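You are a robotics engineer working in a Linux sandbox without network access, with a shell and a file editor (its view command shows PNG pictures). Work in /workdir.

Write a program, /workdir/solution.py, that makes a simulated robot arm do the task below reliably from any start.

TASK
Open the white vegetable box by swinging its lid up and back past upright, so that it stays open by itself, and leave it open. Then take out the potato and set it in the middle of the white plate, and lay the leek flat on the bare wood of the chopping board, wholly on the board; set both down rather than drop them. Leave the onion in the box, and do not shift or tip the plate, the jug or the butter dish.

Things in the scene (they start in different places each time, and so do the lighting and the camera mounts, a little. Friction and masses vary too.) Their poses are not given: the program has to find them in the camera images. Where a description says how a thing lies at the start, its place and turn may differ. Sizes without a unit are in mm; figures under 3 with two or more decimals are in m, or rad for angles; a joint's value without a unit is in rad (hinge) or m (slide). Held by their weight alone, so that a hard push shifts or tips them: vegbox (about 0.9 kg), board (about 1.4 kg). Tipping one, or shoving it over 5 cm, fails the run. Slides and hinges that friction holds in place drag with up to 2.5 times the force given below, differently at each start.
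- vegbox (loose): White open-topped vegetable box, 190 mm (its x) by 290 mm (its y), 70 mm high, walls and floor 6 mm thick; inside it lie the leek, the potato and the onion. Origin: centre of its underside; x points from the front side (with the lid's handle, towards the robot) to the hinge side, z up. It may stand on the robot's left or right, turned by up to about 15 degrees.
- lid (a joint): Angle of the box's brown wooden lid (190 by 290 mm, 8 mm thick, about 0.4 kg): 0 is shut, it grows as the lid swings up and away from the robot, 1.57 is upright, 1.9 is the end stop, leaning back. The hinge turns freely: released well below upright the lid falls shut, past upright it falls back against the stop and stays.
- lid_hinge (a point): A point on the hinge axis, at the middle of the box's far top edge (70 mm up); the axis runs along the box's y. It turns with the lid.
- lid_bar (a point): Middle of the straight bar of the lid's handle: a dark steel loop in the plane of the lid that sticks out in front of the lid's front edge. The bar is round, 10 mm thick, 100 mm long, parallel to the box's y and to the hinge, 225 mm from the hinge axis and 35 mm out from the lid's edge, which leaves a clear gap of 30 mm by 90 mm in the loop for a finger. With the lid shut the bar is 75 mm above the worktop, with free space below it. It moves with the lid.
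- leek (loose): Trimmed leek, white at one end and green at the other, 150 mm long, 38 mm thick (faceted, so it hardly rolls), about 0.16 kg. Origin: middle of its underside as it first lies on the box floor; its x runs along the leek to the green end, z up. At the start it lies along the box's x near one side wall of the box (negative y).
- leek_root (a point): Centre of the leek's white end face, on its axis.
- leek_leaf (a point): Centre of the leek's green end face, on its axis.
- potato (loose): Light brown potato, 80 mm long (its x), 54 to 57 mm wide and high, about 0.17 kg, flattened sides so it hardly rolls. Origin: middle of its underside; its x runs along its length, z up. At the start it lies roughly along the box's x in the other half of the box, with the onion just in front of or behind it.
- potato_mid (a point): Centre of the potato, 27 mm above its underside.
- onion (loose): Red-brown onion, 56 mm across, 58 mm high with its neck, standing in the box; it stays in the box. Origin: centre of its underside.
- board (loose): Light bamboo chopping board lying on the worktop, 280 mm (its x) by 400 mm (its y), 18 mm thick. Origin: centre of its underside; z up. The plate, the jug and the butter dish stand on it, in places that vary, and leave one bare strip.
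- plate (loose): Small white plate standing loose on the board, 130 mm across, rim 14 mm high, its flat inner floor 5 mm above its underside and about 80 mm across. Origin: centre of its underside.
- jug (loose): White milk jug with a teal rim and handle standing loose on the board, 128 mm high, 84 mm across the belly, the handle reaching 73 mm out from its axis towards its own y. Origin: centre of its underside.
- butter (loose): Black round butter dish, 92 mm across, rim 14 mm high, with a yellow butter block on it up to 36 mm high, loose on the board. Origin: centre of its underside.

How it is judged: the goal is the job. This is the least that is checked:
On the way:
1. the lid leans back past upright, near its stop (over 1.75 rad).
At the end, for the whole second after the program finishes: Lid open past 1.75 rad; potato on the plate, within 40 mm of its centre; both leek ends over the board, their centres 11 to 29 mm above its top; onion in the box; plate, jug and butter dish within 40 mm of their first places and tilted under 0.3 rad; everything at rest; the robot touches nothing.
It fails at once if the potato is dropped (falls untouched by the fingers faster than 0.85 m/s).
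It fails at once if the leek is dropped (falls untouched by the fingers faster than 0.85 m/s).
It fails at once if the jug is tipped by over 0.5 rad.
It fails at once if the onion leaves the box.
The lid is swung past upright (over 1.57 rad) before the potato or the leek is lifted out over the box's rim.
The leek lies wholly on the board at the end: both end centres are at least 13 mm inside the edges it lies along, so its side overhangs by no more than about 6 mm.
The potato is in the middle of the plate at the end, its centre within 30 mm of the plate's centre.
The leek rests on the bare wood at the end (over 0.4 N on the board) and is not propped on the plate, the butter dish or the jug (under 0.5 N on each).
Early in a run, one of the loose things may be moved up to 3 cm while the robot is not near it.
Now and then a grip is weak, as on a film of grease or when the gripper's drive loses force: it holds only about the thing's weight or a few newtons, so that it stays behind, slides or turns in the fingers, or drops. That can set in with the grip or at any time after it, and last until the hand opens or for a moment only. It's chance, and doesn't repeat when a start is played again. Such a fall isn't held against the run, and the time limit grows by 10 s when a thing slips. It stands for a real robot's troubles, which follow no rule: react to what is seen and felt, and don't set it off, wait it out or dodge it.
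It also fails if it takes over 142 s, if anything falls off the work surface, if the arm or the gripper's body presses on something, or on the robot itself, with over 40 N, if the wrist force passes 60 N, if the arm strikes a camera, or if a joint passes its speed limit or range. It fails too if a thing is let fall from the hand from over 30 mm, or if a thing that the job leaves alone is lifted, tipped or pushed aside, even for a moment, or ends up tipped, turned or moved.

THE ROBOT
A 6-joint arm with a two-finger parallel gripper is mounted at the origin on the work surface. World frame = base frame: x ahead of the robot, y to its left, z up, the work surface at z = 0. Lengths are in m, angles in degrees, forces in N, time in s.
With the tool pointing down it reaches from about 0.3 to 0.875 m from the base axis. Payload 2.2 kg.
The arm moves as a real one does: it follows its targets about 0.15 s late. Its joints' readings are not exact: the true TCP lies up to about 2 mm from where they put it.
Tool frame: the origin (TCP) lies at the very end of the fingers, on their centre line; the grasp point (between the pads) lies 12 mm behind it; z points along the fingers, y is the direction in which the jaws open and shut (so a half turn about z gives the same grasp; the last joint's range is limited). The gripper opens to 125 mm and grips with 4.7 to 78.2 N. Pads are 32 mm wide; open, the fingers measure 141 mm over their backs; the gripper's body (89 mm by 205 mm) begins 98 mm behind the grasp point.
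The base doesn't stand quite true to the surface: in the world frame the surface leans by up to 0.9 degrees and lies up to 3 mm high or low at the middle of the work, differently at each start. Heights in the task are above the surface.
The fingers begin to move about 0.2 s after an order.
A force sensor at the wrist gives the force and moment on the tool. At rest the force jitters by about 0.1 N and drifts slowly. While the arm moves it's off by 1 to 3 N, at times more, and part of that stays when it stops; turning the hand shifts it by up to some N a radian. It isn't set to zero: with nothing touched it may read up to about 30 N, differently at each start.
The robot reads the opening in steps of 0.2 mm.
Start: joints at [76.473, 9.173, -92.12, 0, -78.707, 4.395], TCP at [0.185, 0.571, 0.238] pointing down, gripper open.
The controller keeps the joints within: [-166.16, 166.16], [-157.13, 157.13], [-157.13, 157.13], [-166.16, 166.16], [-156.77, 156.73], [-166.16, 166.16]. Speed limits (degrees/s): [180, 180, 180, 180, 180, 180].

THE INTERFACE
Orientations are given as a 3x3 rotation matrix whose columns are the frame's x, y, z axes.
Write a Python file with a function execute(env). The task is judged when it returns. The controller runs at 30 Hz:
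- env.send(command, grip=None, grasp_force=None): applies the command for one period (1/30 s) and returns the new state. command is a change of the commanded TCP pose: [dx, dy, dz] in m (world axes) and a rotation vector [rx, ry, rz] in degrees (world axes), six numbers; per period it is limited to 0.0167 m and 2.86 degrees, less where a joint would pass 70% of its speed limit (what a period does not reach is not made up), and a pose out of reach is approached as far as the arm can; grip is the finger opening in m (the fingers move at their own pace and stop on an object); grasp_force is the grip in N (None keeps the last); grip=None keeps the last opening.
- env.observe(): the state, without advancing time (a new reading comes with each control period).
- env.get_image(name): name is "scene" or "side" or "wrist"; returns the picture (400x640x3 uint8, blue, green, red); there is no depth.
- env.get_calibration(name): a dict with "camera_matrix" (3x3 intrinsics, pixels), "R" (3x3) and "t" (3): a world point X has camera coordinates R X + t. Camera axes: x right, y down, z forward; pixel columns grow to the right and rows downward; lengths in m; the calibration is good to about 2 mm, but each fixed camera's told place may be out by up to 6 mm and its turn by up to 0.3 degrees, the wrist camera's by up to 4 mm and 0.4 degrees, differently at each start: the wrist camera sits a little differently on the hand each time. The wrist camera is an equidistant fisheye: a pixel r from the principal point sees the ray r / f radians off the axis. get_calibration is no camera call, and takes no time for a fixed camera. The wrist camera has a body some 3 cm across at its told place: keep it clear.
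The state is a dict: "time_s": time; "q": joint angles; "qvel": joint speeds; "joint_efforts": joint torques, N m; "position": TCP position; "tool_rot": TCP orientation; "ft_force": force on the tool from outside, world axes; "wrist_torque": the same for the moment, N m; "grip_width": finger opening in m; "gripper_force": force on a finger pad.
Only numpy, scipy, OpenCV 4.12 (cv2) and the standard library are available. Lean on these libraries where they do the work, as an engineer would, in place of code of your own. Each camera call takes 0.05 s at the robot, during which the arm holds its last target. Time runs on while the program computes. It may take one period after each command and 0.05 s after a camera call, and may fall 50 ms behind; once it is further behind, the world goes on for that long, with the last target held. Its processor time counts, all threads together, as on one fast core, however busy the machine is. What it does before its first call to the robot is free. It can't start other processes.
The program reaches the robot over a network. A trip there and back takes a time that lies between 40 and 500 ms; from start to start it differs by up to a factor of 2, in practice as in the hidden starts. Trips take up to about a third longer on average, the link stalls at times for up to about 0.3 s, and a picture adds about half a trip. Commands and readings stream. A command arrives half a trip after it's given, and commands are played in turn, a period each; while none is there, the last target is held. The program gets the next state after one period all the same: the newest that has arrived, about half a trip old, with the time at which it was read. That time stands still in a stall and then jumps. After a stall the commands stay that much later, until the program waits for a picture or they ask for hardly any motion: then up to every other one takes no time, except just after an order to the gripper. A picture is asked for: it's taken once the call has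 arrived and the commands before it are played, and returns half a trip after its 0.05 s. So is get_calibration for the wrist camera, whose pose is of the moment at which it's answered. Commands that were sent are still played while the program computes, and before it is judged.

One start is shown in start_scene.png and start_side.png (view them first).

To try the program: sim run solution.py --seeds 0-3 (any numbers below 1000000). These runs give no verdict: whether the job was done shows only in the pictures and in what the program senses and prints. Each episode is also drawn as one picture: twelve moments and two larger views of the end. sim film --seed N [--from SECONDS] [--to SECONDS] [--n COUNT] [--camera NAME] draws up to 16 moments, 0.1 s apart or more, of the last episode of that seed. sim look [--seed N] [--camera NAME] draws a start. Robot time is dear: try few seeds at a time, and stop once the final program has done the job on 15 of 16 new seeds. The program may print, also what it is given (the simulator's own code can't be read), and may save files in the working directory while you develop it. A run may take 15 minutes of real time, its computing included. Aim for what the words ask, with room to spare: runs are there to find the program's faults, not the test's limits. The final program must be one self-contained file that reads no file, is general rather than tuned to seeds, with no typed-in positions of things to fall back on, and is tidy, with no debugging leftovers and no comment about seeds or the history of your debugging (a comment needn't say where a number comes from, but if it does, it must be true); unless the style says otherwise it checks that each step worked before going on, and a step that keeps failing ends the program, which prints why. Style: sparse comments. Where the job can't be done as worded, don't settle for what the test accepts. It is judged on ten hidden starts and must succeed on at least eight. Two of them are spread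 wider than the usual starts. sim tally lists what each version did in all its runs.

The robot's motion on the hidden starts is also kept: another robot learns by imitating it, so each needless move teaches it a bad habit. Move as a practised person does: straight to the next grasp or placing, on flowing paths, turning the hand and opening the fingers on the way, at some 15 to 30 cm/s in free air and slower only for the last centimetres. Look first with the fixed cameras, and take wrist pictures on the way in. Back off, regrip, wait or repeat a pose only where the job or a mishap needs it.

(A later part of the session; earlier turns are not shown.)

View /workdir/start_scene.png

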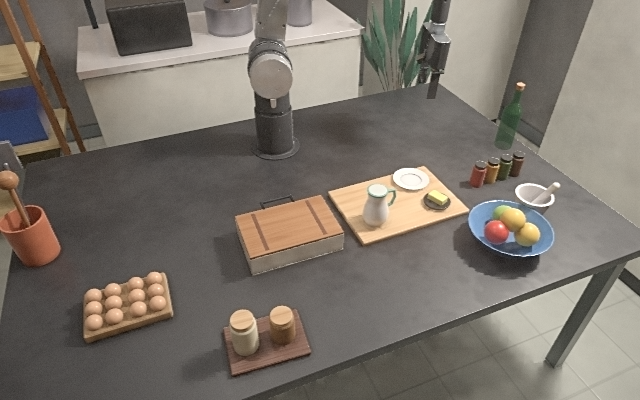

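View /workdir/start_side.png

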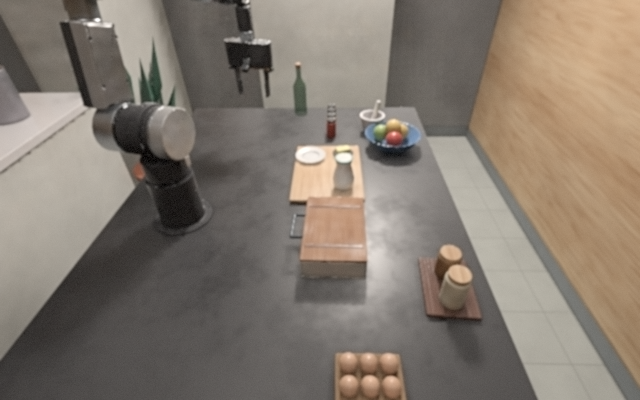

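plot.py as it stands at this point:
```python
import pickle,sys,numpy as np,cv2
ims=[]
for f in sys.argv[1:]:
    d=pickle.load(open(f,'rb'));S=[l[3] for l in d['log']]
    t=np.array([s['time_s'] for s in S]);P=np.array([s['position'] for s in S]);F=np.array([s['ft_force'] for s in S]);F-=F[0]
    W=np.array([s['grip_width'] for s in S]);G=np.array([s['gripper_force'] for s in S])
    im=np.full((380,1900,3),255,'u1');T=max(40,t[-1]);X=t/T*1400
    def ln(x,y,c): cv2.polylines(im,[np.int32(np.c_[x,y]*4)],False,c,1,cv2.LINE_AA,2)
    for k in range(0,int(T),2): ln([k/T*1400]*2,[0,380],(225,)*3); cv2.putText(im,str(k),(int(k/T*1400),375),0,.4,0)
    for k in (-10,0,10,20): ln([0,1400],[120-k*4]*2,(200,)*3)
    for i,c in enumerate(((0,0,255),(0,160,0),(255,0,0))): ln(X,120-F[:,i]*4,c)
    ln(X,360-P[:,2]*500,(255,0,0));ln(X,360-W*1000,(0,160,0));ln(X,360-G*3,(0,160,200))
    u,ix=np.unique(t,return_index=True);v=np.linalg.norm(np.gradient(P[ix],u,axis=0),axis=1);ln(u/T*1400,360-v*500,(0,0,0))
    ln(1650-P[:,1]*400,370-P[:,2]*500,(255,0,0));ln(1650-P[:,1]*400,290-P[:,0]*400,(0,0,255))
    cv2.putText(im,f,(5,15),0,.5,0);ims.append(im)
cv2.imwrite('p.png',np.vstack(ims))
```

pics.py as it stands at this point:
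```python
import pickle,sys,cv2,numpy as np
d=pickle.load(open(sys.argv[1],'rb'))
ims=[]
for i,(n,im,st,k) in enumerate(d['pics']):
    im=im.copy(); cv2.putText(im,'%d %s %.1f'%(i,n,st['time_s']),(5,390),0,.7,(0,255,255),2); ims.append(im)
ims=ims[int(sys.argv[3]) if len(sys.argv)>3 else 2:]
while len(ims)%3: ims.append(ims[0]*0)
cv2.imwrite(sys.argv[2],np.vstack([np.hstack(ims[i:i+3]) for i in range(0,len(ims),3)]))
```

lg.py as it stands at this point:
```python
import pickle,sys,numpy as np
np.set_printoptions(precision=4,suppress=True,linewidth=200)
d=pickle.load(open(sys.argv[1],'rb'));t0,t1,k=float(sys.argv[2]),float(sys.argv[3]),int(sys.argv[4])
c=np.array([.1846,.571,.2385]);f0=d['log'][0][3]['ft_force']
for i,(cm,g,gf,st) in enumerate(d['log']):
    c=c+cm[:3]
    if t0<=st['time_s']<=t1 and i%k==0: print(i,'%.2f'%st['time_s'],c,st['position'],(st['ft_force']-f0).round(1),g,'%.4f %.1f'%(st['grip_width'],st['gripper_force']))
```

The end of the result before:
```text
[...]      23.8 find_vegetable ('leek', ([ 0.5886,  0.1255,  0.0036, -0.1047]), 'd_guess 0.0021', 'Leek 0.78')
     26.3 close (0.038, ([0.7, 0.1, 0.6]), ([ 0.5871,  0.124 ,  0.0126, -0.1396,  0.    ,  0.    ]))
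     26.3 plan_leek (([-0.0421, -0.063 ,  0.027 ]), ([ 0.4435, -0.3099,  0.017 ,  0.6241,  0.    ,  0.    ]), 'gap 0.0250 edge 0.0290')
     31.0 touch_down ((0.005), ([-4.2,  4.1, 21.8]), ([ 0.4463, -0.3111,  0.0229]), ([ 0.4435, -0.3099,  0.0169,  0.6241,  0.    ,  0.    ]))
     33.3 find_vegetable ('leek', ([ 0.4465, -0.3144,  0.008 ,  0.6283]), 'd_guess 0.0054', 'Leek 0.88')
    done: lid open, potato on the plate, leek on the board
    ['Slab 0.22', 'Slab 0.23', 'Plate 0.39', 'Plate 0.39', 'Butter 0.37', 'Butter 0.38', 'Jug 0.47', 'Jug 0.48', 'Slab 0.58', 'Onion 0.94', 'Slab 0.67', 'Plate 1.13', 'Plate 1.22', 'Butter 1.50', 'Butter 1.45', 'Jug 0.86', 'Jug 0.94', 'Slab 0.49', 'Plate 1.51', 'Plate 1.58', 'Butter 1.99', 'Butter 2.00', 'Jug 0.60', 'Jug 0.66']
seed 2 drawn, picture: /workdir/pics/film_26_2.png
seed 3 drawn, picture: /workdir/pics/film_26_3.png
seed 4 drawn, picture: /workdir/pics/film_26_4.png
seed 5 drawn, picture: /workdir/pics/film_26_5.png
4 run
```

```bash
cd /workdir; python3 plot.py runs/r21493[89]*; python3 pics.py runs/r214938_6907.pkl t.png; python3 pics.py runs/r214939_6906.pkl t2.png; python3 -c "
import cv2,numpy as np;cv2.imwrite('t.png',np.vstack([cv2.imread('t.png'),cv2.imread('t2.png')]))"; sim film --seed 3 --from 5 --to 12 --n 2 --camera scene
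```

View /workdir/p.png

View /workdir/t.png

```text
picture: /workdir/pics/part_0_3.png
```

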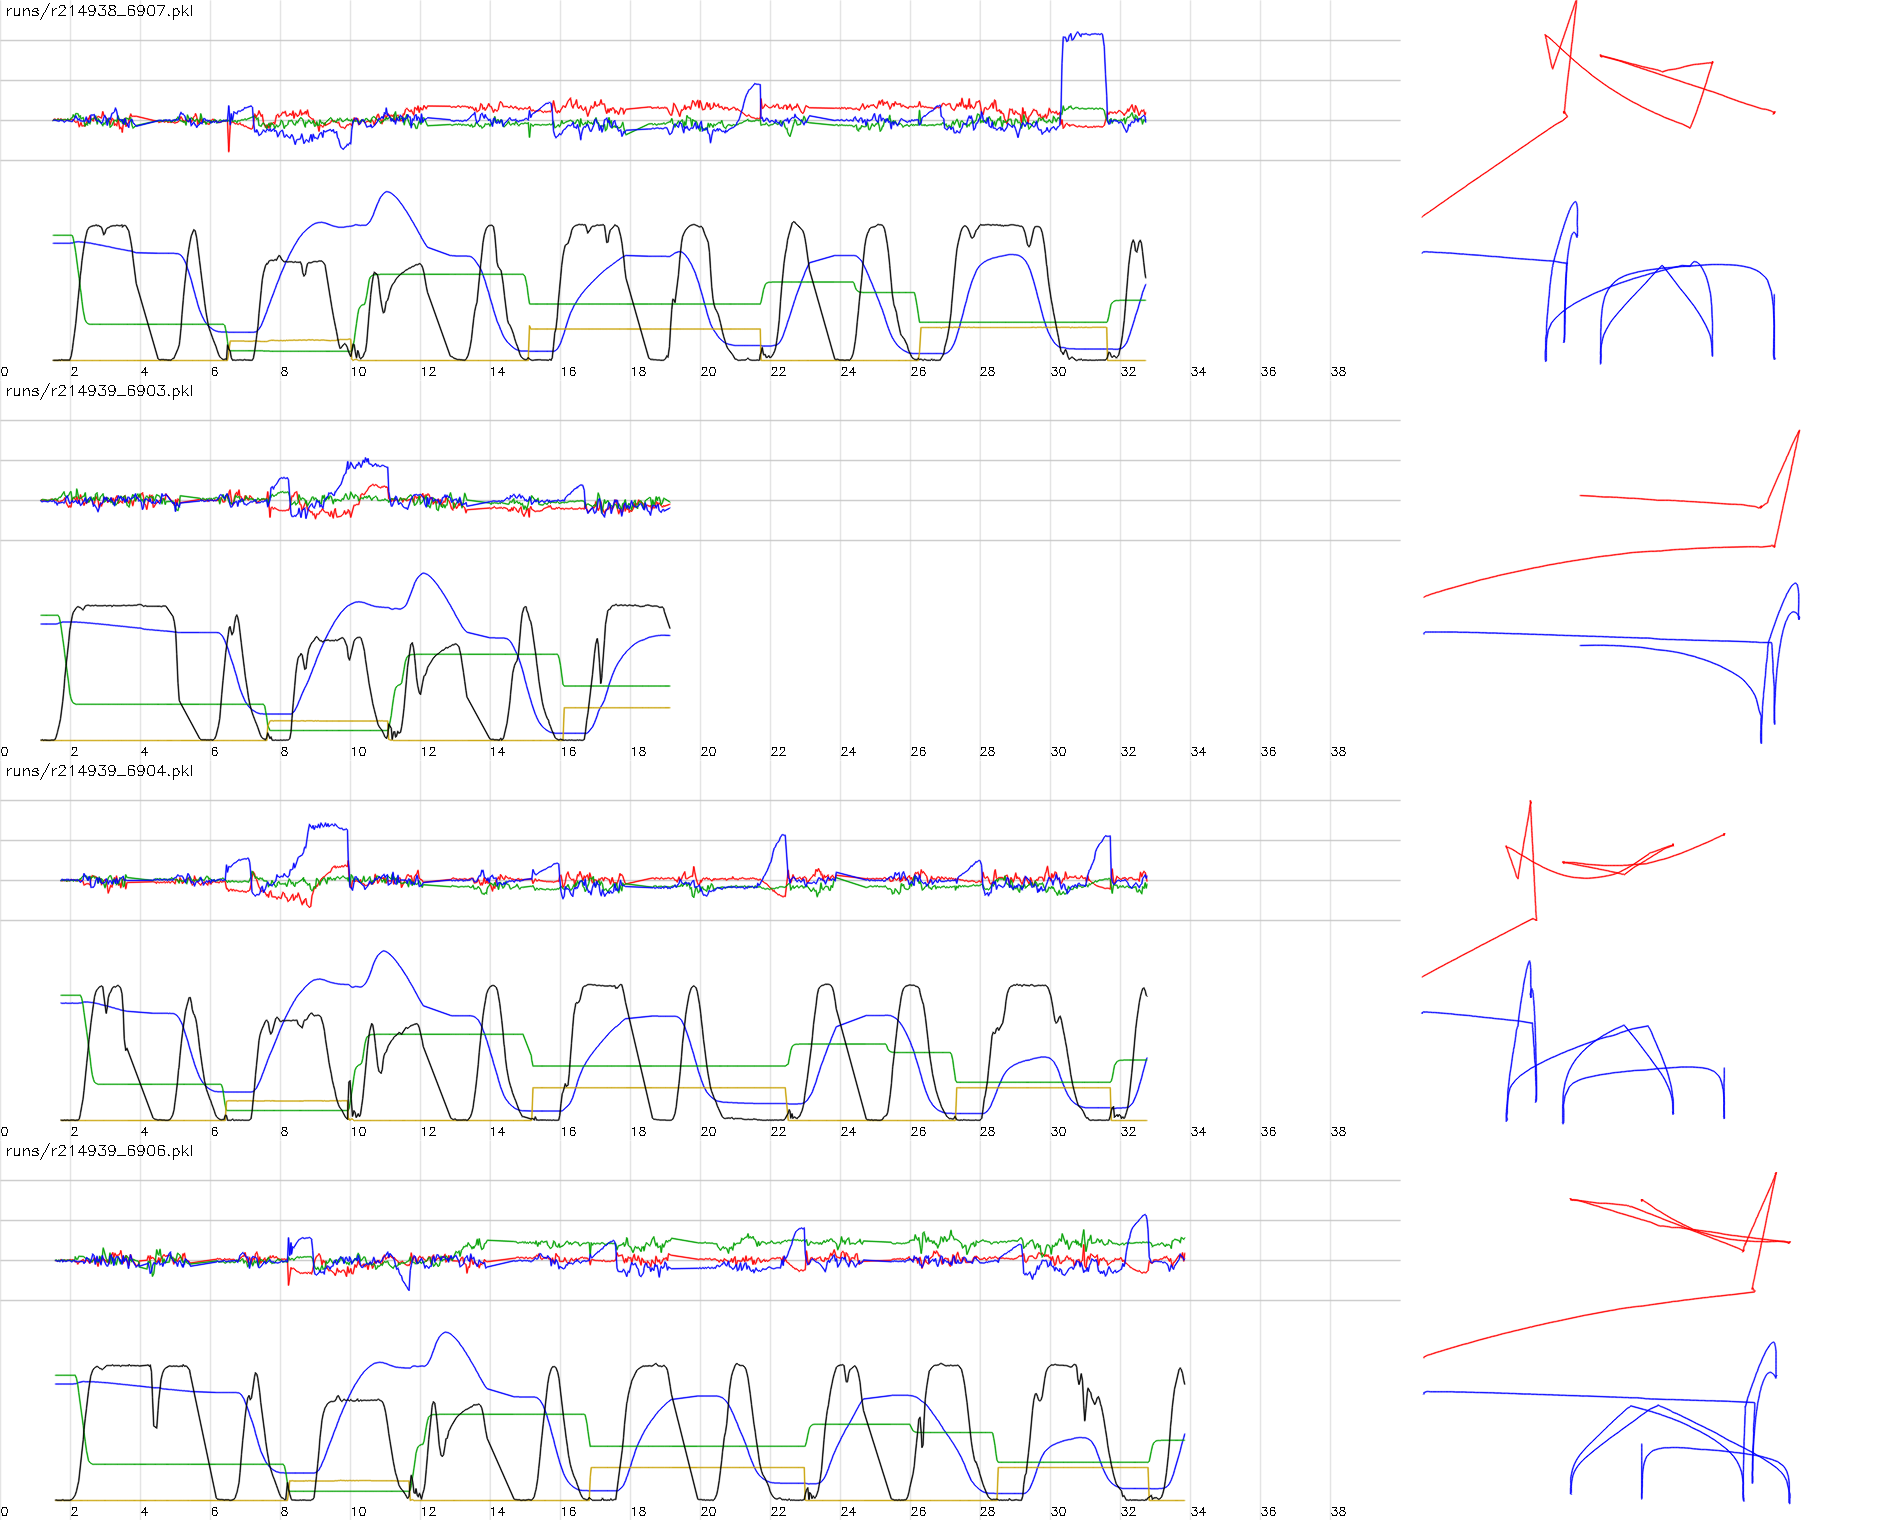

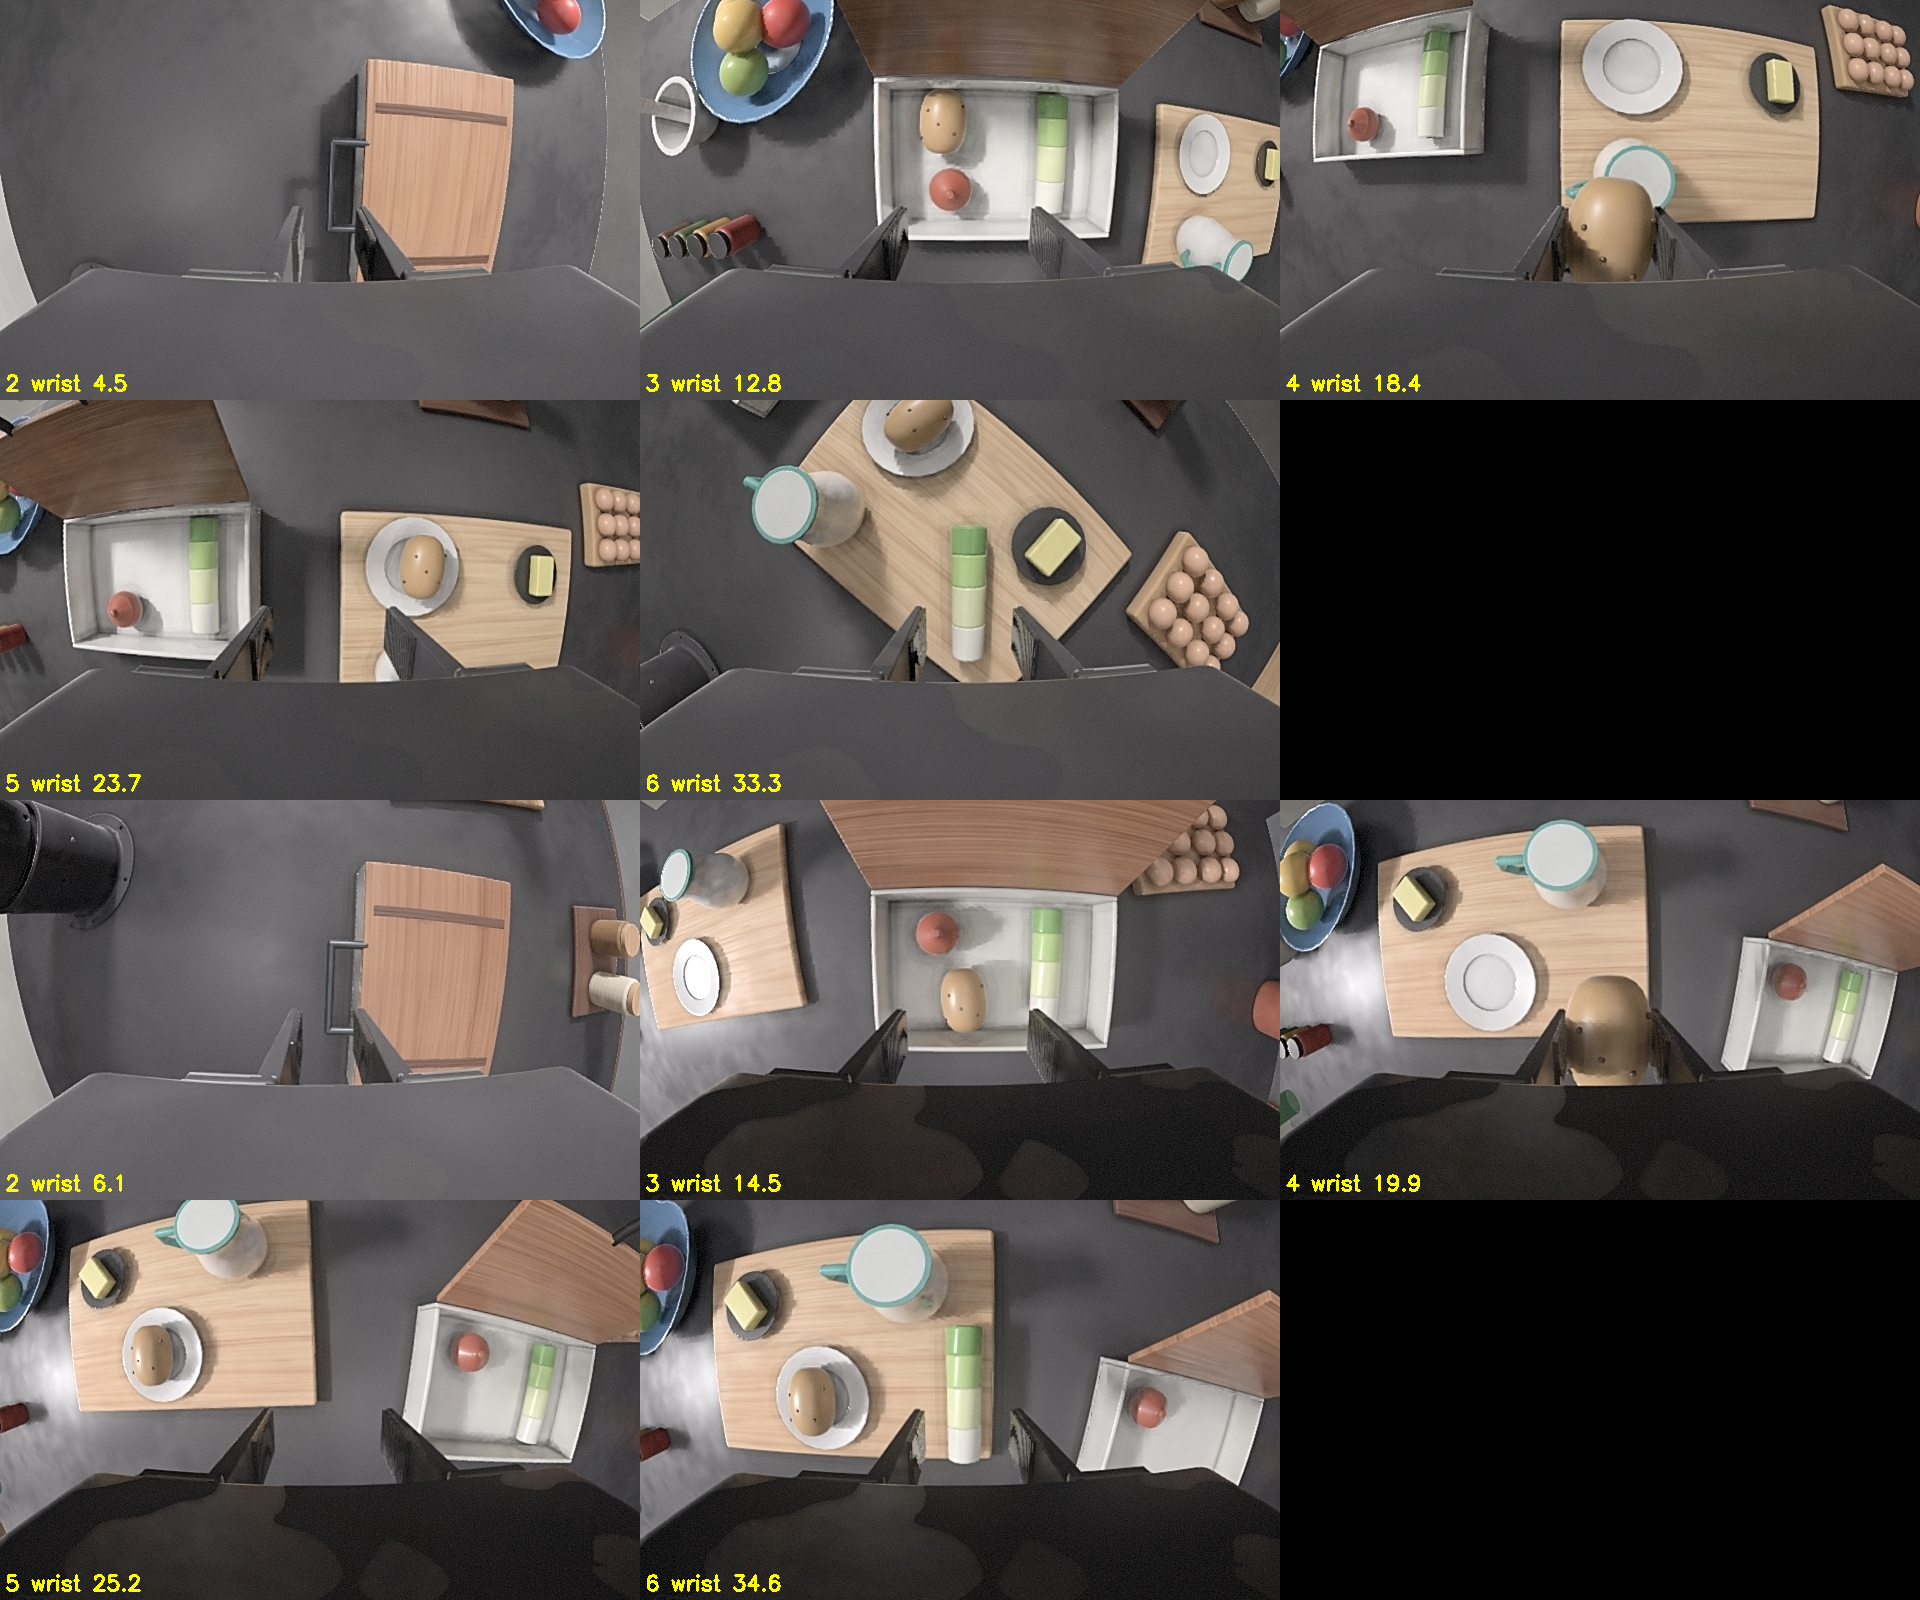

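```bash
cd /workdir; python3 lg.py runs/r214938_6907.pkl 25.9 32 3 | cut -c1-110; python3 lg.py runs/r214939_6904.pkl 6 10.4 3| cut -c1-110
```

View /workdir/pics/part_0_3.png

```text
657 25.97 [0.5873 0.1246 0.0131] [0.5876 0.1246 0.0149] [ 3.5 -1.4 -0.2] 0.0 0.0680 0.0
660 26.07 [0.5873 0.1246 0.0131] [0.5876 0.1247 0.0139] [ 3.3 -1.3  0. ] 0.0 0.0680 0.0
663 26.15 [0.5873 0.1246 0.0131] [0.5878 0.1247 0.0138] [ 3.4 -1.1  0.1] 0.0 0.0634 0.0
666 26.26 [0.5873 0.1246 0.0131] [0.5878 0.1249 0.0136] [ 4.7  2.6 -1.1] 0.0 0.0382 2.7
669 26.37 [0.5873 0.1246 0.0133] [0.5877 0.1247 0.0136] [ 3.5 -1.2  0.9] 0.0 0.0380 11.0
672 26.45 [0.5873 0.1246 0.0162] [0.5877 0.1247 0.0136] [ 3.3 -1.3  1.4] 0.0 0.0380 11.0
675 26.57 [0.5873 0.1246 0.0214] [0.5877 0.1247 0.0136] [ 3.1 -1.2  2.2] 0.0 0.0380 11.0
678 26.64 [0.5873 0.1246 0.0319] [0.5877 0.1247 0.0136] [ 3.1 -1.1  2.4] 0.0 0.0380 11.0
681 26.77 [0.5873 0.1245 0.0494] [0.5877 0.1247 0.0136] [ 3.3 -1.   3.6] 0.0 0.0380 11.0
684 26.85 [0.5872 0.1242 0.0734] [0.5877 0.1247 0.0136] [ 3.3 -1.   3.6] 0.0 0.0380 11.0
687 26.95 [0.5868 0.123  0.1002] [0.5873 0.1247 0.0131] [ 4.2 -0.7  0.3] 0.0 0.0380 11.0
690 27.05 [0.5858 0.1199 0.127 ] [0.5853 0.1241 0.0152] [ 3.9 -1.6 -2.3] 0.0 0.0380 11.0
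693 27.16 [0.5832 0.1122 0.1519] [0.5841 0.1237 0.0223] [ 3.3 -1.9 -2.3] 0.0 0.0380 11.0
696 27.25 [0.5783 0.0975 0.1704] [0.5841 0.1237 0.0343] [ 2.6 -1.1 -3.1] 0.0 0.0380 11.0
699 27.37 [0.5711 0.0756 0.1828] [0.5861 0.1243 0.0586] [ 3.5 -0.5 -3. ] 0.0 0.0380 11.0
702 27.48 [0.563  0.051  0.1904] [0.5864 0.1237 0.0858] [ 5.6 -0.1 -1.8] 0.0 0.0380 11.0
705 27.57 [0.5546 0.0258 0.1953] [0.5861 0.1219 0.1125] [ 3.8 -0.8 -0.9] 0.0 0.0380 11.0
708 27.65 [0.5462 0.0004 0.1987] [0.5853 0.1184 0.1322] [ 3.5 -1.1  0.4] 0.0 0.0380 11.0
711 27.74 [ 0.5378 -0.0251  0.2011] [0.5831 0.1103 0.1539] [ 3.8 -0.6  1.1] 0.0 0.0380 11.0
714 27.85 [ 0.5293 -0.0507  0.2031] [0.5783 0.0932 0.1738] [ 3.6 -0.2 -1.9] 0.0 0.0380 11.0
717 27.98 [ 0.5208 -0.0763  0.2047] [0.5698 0.0653 0.1886] [4.9 1.3 0.6] 0.0 0.0380 11.0
720 28.05 [ 0.5123 -0.1019  0.2061] [0.5633 0.0467 0.1936] [ 1.7 -0.1  1.6] 0.0 0.0380 11.0
723 28.15 [ 0.5039 -0.1275  0.2075] [0.5548 0.0214 0.1984] [ 3.2 -0.4 -0.7] 0.0 0.0380 11.0
726 28.25 [ 0.4954 -0.1531  0.2086] [ 0.5463 -0.0042  0.2018] [ 3.   0.9 -1.5] 0.0 0.0380 11.0
729 28.37 [ 0.4869 -0.1787  0.2091] [ 0.5364 -0.0341  0.2046] [ 3.  -1.1 -1.9] 0.0 0.0380 11.0
732 28.47 [ 0.4784 -0.2043  0.2087] [ 0.5279 -0.0597  0.2065] [ 2.4 -0.3 -2.4] 0.0 0.0380 11.0
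735 28.57 [ 0.47   -0.2299  0.2068] [ 0.5187 -0.0875  0.2082] [ 1.9  1.  -1.8] 0.0 0.0380 11.0
738 28.62 [ 0.4616 -0.2551  0.2021] [ 0.5145 -0.1003  0.209 ] [ 1.7 -1.6 -1.9] 0.0 0.0380 11.0
741 28.76 [ 0.454  -0.278   0.1925] [ 0.5033 -0.1345  0.2107] [-0.8 -0.3 -1.6] 0.0 0.0380 11.0
744 28.88 [ 0.4488 -0.2939  0.1765] [ 0.4934 -0.1644  0.2117] [ 2.7  0.3 -1.4] 0.0 0.0380 11.0
747 28.97 [ 0.4458 -0.303   0.1528] [ 0.4848 -0.1877  0.2114] [ 1.5 -1.1 -1.3] 0.0 0.0380 11.0
750 29.07 [ 0.4445 -0.307   0.1262] [ 0.4744 -0.215   0.21  ] [ 1.6 -0.6 -4.3] 0.0 0.0380 11.0
753 29.18 [ 0.4439 -0.3085  0.0993] [ 0.4661 -0.2404  0.2069] [-0.6 -2.  -1.3] 0.0 0.0380 11.0
756 29.27 [ 0.4437 -0.3091  0.0737] [ 0.4585 -0.2648  0.2001] [ 2.2  0.  -1.5] 0.0 0.0380 11.0
759 29.34 [ 0.4437 -0.3093  0.0537] [ 0.4543 -0.2786  0.1927] [ 0.6 -0.5 -0.5] 0.0 0.0380 11.0
762 29.39 [ 0.4437 -0.3093  0.04  ] [ 0.4526 -0.2876  0.1859] [ 1.  -2.2 -0.8] 0.0 0.0380 11.0
765 29.56 [ 0.4437 -0.3093  0.0308] [ 0.4473 -0.3043  0.1489] [ 2.5 -0.5 -1.4] 0.0 0.0380 11.0
768 29.67 [ 0.4437 -0.3093  0.0256] [ 0.4458 -0.3081  0.1202] [ 1.2  0.5 -2.3] 0.0 0.0380 11.0
771 29.77 [ 0.4437 -0.3093  0.0225] [ 0.4453 -0.3093  0.0938] [ 0.5  0.3 -3.5] 0.0 0.0380 11.0
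774 29.86 [ 0.4437 -0.3093  0.0194] [ 0.4446 -0.3095  0.0721] [ 1.5 -0.3 -2.8] 0.0 0.0380 11.0
777 29.93 [ 0.4437 -0.3093  0.0181] [ 0.4443 -0.3094  0.0578] [ 1.4 -0.4 -2.5] 0.0 0.0380 11.0
780 30.06 [ 0.4437 -0.3093  0.0179] [ 0.4448 -0.3098  0.0411] [ 2.2 -0.6 -1.8] 0.0 0.0380 11.0
783 30.17 [ 0.4437 -0.3093  0.0177] [ 0.4444 -0.3097  0.0314] [ 2.3 -0.4 -2.4] 0.0 0.0380 11.0
786 30.27 [ 0.4437 -0.3093  0.0175] [ 0.4445 -0.3097  0.0264] [ 2.   0.2 -1.2] 0.0 0.0380 11.0
789 30.37 [ 0.4437 -0.3093  0.0174] [ 0.4454 -0.3106  0.0257] [-2.   3.6 20.8] 0.0 0.0380 11.0
792 30.47 [ 0.4437 -0.3093  0.0174] [ 0.4459 -0.3108  0.0239] [-0.7  2.9 19.7] 0.0 0.0380 11.0
795 30.54 [ 0.4437 -0.3093  0.0174] [ 0.4459 -0.3108  0.0234] [-1.1  3.4 21.2] 0.0 0.0380 11.0
798 30.62 [ 0.4437 -0.3093  0.0174] [ 0.4461 -0.311   0.0232] [-1.2  2.9 20.1] 0.0 0.0380 11.0
801 30.77 [ 0.4437 -0.3093  0.0174] [ 0.4462 -0.3111  0.023 ] [-1.6  3.2 22. ] 0.0 0.0380 11.0
804 30.85 [ 0.4437 -0.3093  0.0174] [ 0.4463 -0.3111  0.0229] [-1.5  2.9 21.1] 0.0 0.0380 11.0
807 30.92 [ 0.4437 -0.3093  0.0174] [ 0.4463 -0.3111  0.0229] [-1.7  3.  21.6] 0.0 0.0380 11.0
810 31.06 [ 0.4437 -0.3093  0.019 ] [ 0.4463 -0.3111  0.0229] [-1.7  3.  21.5] 0.060021 0.0380 11.0
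813 31.17 [ 0.4437 -0.3093  0.0224] [ 0.4463 -0.3111  0.0229] [-1.6  2.9 21.5] 0.060021 0.0380 11.0
816 31.27 [ 0.4437 -0.3093  0.0224] [ 0.4463 -0.3111  0.0229] [-1.6  2.9 21.7] 0.060021 0.0380 11.0
819 31.34 [ 0.4437 -0.3093  0.0224] [ 0.4463 -0.3111  0.0229] [-1.5  2.9 21.6] 0.060021 0.0380 11.0
822 31.46 [ 0.4437 -0.3093  0.0227] [ 0.4463 -0.3111  0.0229] [-1.6  2.9 21.7] 0.060021 0.0380 11.0
825 31.57 [ 0.4437 -0.3093  0.0264] [ 0.4463 -0.3111  0.0229] [-0.1  1.1 11.6] 0.060021 0.0380 11.0
828 31.67 [ 0.4437 -0.3093  0.0368] [ 0.4461 -0.3107  0.0227] [ 1.5 -0.7 -0.9] 0.060021 0.0439 0.0
831 31.74 [ 0.4437 -0.3093  0.0543] [ 0.4451 -0.3102  0.0225] [2. 0. 0.] 0.060021 0.0561 0.0
834 31.83 [ 0.4437 -0.3093  0.0784] [ 0.4446 -0.3098  0.0224] [ 2.1  0.2 -0. ] 0.060021 0.0595 0.0
837 31.95 [ 0.4437 -0.3093  0.1053] [ 0.4439 -0.3094  0.0225] [ 2.5 -0.1 -0.7] 0.060021 0.0599 0.0
108 6.01 [0.3266 0.2864 0.0566] [0.3268 0.2863 0.0613] [-0.9  0.2 -0.7] 0.0 0.0361 0.0
111 6.11 [0.3266 0.2864 0.0566] [0.3268 0.2863 0.0584] [-0.3  0.1  0.1] 0.0 0.0361 0.0
114 6.21 [0.3266 0.2864 0.0566] [0.3269 0.2864 0.0573] [-0.4 -0.   0.1] 0.0 0.0361 0.0
117 6.32 [0.3266 0.2864 0.0566] [0.327  0.2866 0.0572] [-0.4  0.3  0.2] 0.0 0.0357 0.0
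120 6.42 [0.3266 0.2864 0.0566] [0.3269 0.2865 0.057 ] [-0.3  0.2  0.1] 0.0 0.0148 0.0
123 6.53 [0.3266 0.2864 0.0566] [0.3263 0.2864 0.0569] [-2.7 -0.1  3.4] 0.0 0.0098 6.5
126 6.62 [0.3267 0.2864 0.058 ] [0.3263 0.2864 0.0569] [-2.6 -0.2  3.9] 0.0 0.0098 6.5
129 6.70 [0.3269 0.2864 0.0635] [0.3263 0.2864 0.0569] [-2.6 -0.3  4.4] 0.0 0.0098 6.5
132 6.82 [0.328  0.2864 0.0761] [0.3263 0.2864 0.0569] [-2.7 -0.4  5.2] 0.0 0.0098 6.5
135 6.88 [0.3307 0.2866 0.0944] [0.3263 0.2864 0.0569] [-2.7 -0.4  5.2] 0.0 0.0098 6.5
138 6.98 [0.3353 0.2868 0.1139] [0.3263 0.2864 0.0569] [-2.8 -0.2  5.4] 0.0 0.0098 6.5
141 7.09 [0.3415 0.287  0.1328] [0.3263 0.2864 0.0569] [-2.7 -0.4  5.5] 0.0 0.0098 6.5
144 7.19 [0.3493 0.2874 0.1512] [0.3263 0.2863 0.0571] [ 0.7  2.3 -2.8] 0.0 0.0098 6.5
147 7.29 [0.3587 0.2878 0.1688] [0.3254 0.2848 0.0622] [ 0.6  0.6 -3.9] 0.0 0.0098 6.5
150 7.39 [0.3696 0.2883 0.1856] [0.3259 0.2846 0.0751] [-1.6  0.2 -3.6] 0.0 0.0098 6.5
153 7.48 [0.382  0.2888 0.2013] [0.3278 0.2846 0.0911] [-2.6  0.6 -1.5] 0.0 0.0098 6.5
156 7.61 [0.3957 0.2894 0.2159] [0.3335 0.2852 0.1146] [-3.8 -0.2 -0.9] 0.0 0.0098 6.5
159 7.64 [0.4105 0.2901 0.2292] [0.3356 0.2854 0.121 ] [-3.6 -0.9 -0.4] 0.0 0.0098 6.5
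162 7.72 [0.4266 0.2908 0.2411] [0.3409 0.286  0.1353] [-2.7 -1.2 -1.1] 0.0 0.0098 6.5
165 7.90 [0.4436 0.2916 0.2515] [0.3549 0.2865 0.1654] [-4.7 -1.3  1.4] 0.0 0.0098 6.5
168 7.98 [0.4614 0.2924 0.2604] [0.3637 0.287  0.1798] [-4.4 -0.8  0.7] 0.0 0.0098 6.5
171 8.11 [0.48   0.2932 0.2677] [0.3787 0.2878 0.1997] [-3.3 -0.9  1.7] 0.0 0.0098 6.5
174 8.22 [0.4992 0.294  0.2733] [0.3933 0.2885 0.2155] [-5.3 -0.5  0.8] 0.0 0.0098 6.5
177 8.32 [0.5188 0.2949 0.2771] [0.4082 0.2893 0.2289] [-4.  -0.9  2.6] 0.0 0.0098 6.5
180 8.41 [0.5387 0.2958 0.2792] [0.4227 0.29   0.2399] [-4.6 -1.5  3.2] 0.0 0.0098 6.5
183 8.44 [0.5586 0.2967 0.2794] [0.4283 0.2903 0.2436] [-3.9 -0.5  3.8] 0.0 0.0098 6.5
186 8.62 [0.5782 0.2975 0.2779] [0.4566 0.2917 0.2596] [-6.1  0.2  6.4] 0.0 0.0098 6.5
189 8.69 [0.5941 0.2982 0.2755] [0.4685 0.2922 0.265 ] [-4.9  0.2  8.3] 0.0 0.0098 6.5
192 8.79 [0.6048 0.2987 0.2731] [0.4873 0.2931 0.2723] [-6.4 -1.1 12.1] 0.0 0.0098 6.5
195 8.90 [0.6119 0.299  0.2713] [0.5094 0.2942 0.2784] [-3.9 -2.6 13.1] 0.0 0.0098 6.5
198 9.00 [0.6163 0.2992 0.27  ] [0.5302 0.2954 0.2814] [-2.  -1.9 13.6] 0.0 0.0098 6.5
201 9.09 [0.6186 0.2993 0.2693] [0.5494 0.2964 0.2825] [-0.7 -0.1 14. ] 0.0 0.0098 6.5
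204 9.22 [0.6201 0.2994 0.2688] [0.5767 0.2978 0.2814] [ 0.8  0.5 13.4] 0.0 0.0098 6.5
207 9.32 [0.6203 0.2994 0.2687] [0.5935 0.2986 0.2788] [ 1.5 -0.8 13.5] 0.055999999999999994 0.0098 6.5
210 9.43 [0.6203 0.2994 0.2687] [0.6056 0.2991 0.2763] [ 2.   0.8 13.7] 0.055999999999999994 0.0098 6.5
213 9.52 [0.6203 0.2994 0.2687] [0.6132 0.2995 0.2746] [ 3.4  0.4 13.6] 0.055999999999999994 0.0098 6.5
216 9.59 [0.6203 0.2994 0.2687] [0.6175 0.2997 0.2735] [ 3.2  0.6 13.9] 0.055999999999999994 0.0098 6.5
219 9.69 [0.6203 0.2994 0.2691] [0.6209 0.2999 0.2726] [ 3.4  0.4 13. ] 0.086 0.0098 6.5
222 9.79 [0.6203 0.2994 0.2728] [0.623 0.3   0.272] [ 3.4  1.  12.7] 0.086 0.0098 6.5
225 9.92 [0.6203 0.2994 0.2832] [0.6239 0.3    0.2718] [ 3.5  0.6 12.6] 0.086 0.0098 6.5
228 9.96 [0.6199 0.2994 0.3005] [0.6228 0.3    0.2711] [1.1 0.8 3.1] 0.086 0.0118 0.6
231 10.06 [0.6181 0.2997 0.3194] [0.6195 0.2989 0.2664] [-0.   1.  -2.5] 0.086 0.0331 0.4
234 10.17 [0.6136 0.3005 0.3315] [0.6201 0.2991 0.2678] [-0.1  0.3  0.9] 0.086 0.0530 0.0
237 10.29 [0.606  0.3018 0.3361] [0.6196 0.2986 0.2669] [ 0.1 -0.6 -0.6] 0.086 0.0558 0.0
240 10.38 [0.5947 0.3036 0.3354] [0.6188 0.2987 0.2701] [-0.9  1.1 -1.3] 0.086 0.0689 0.0
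```

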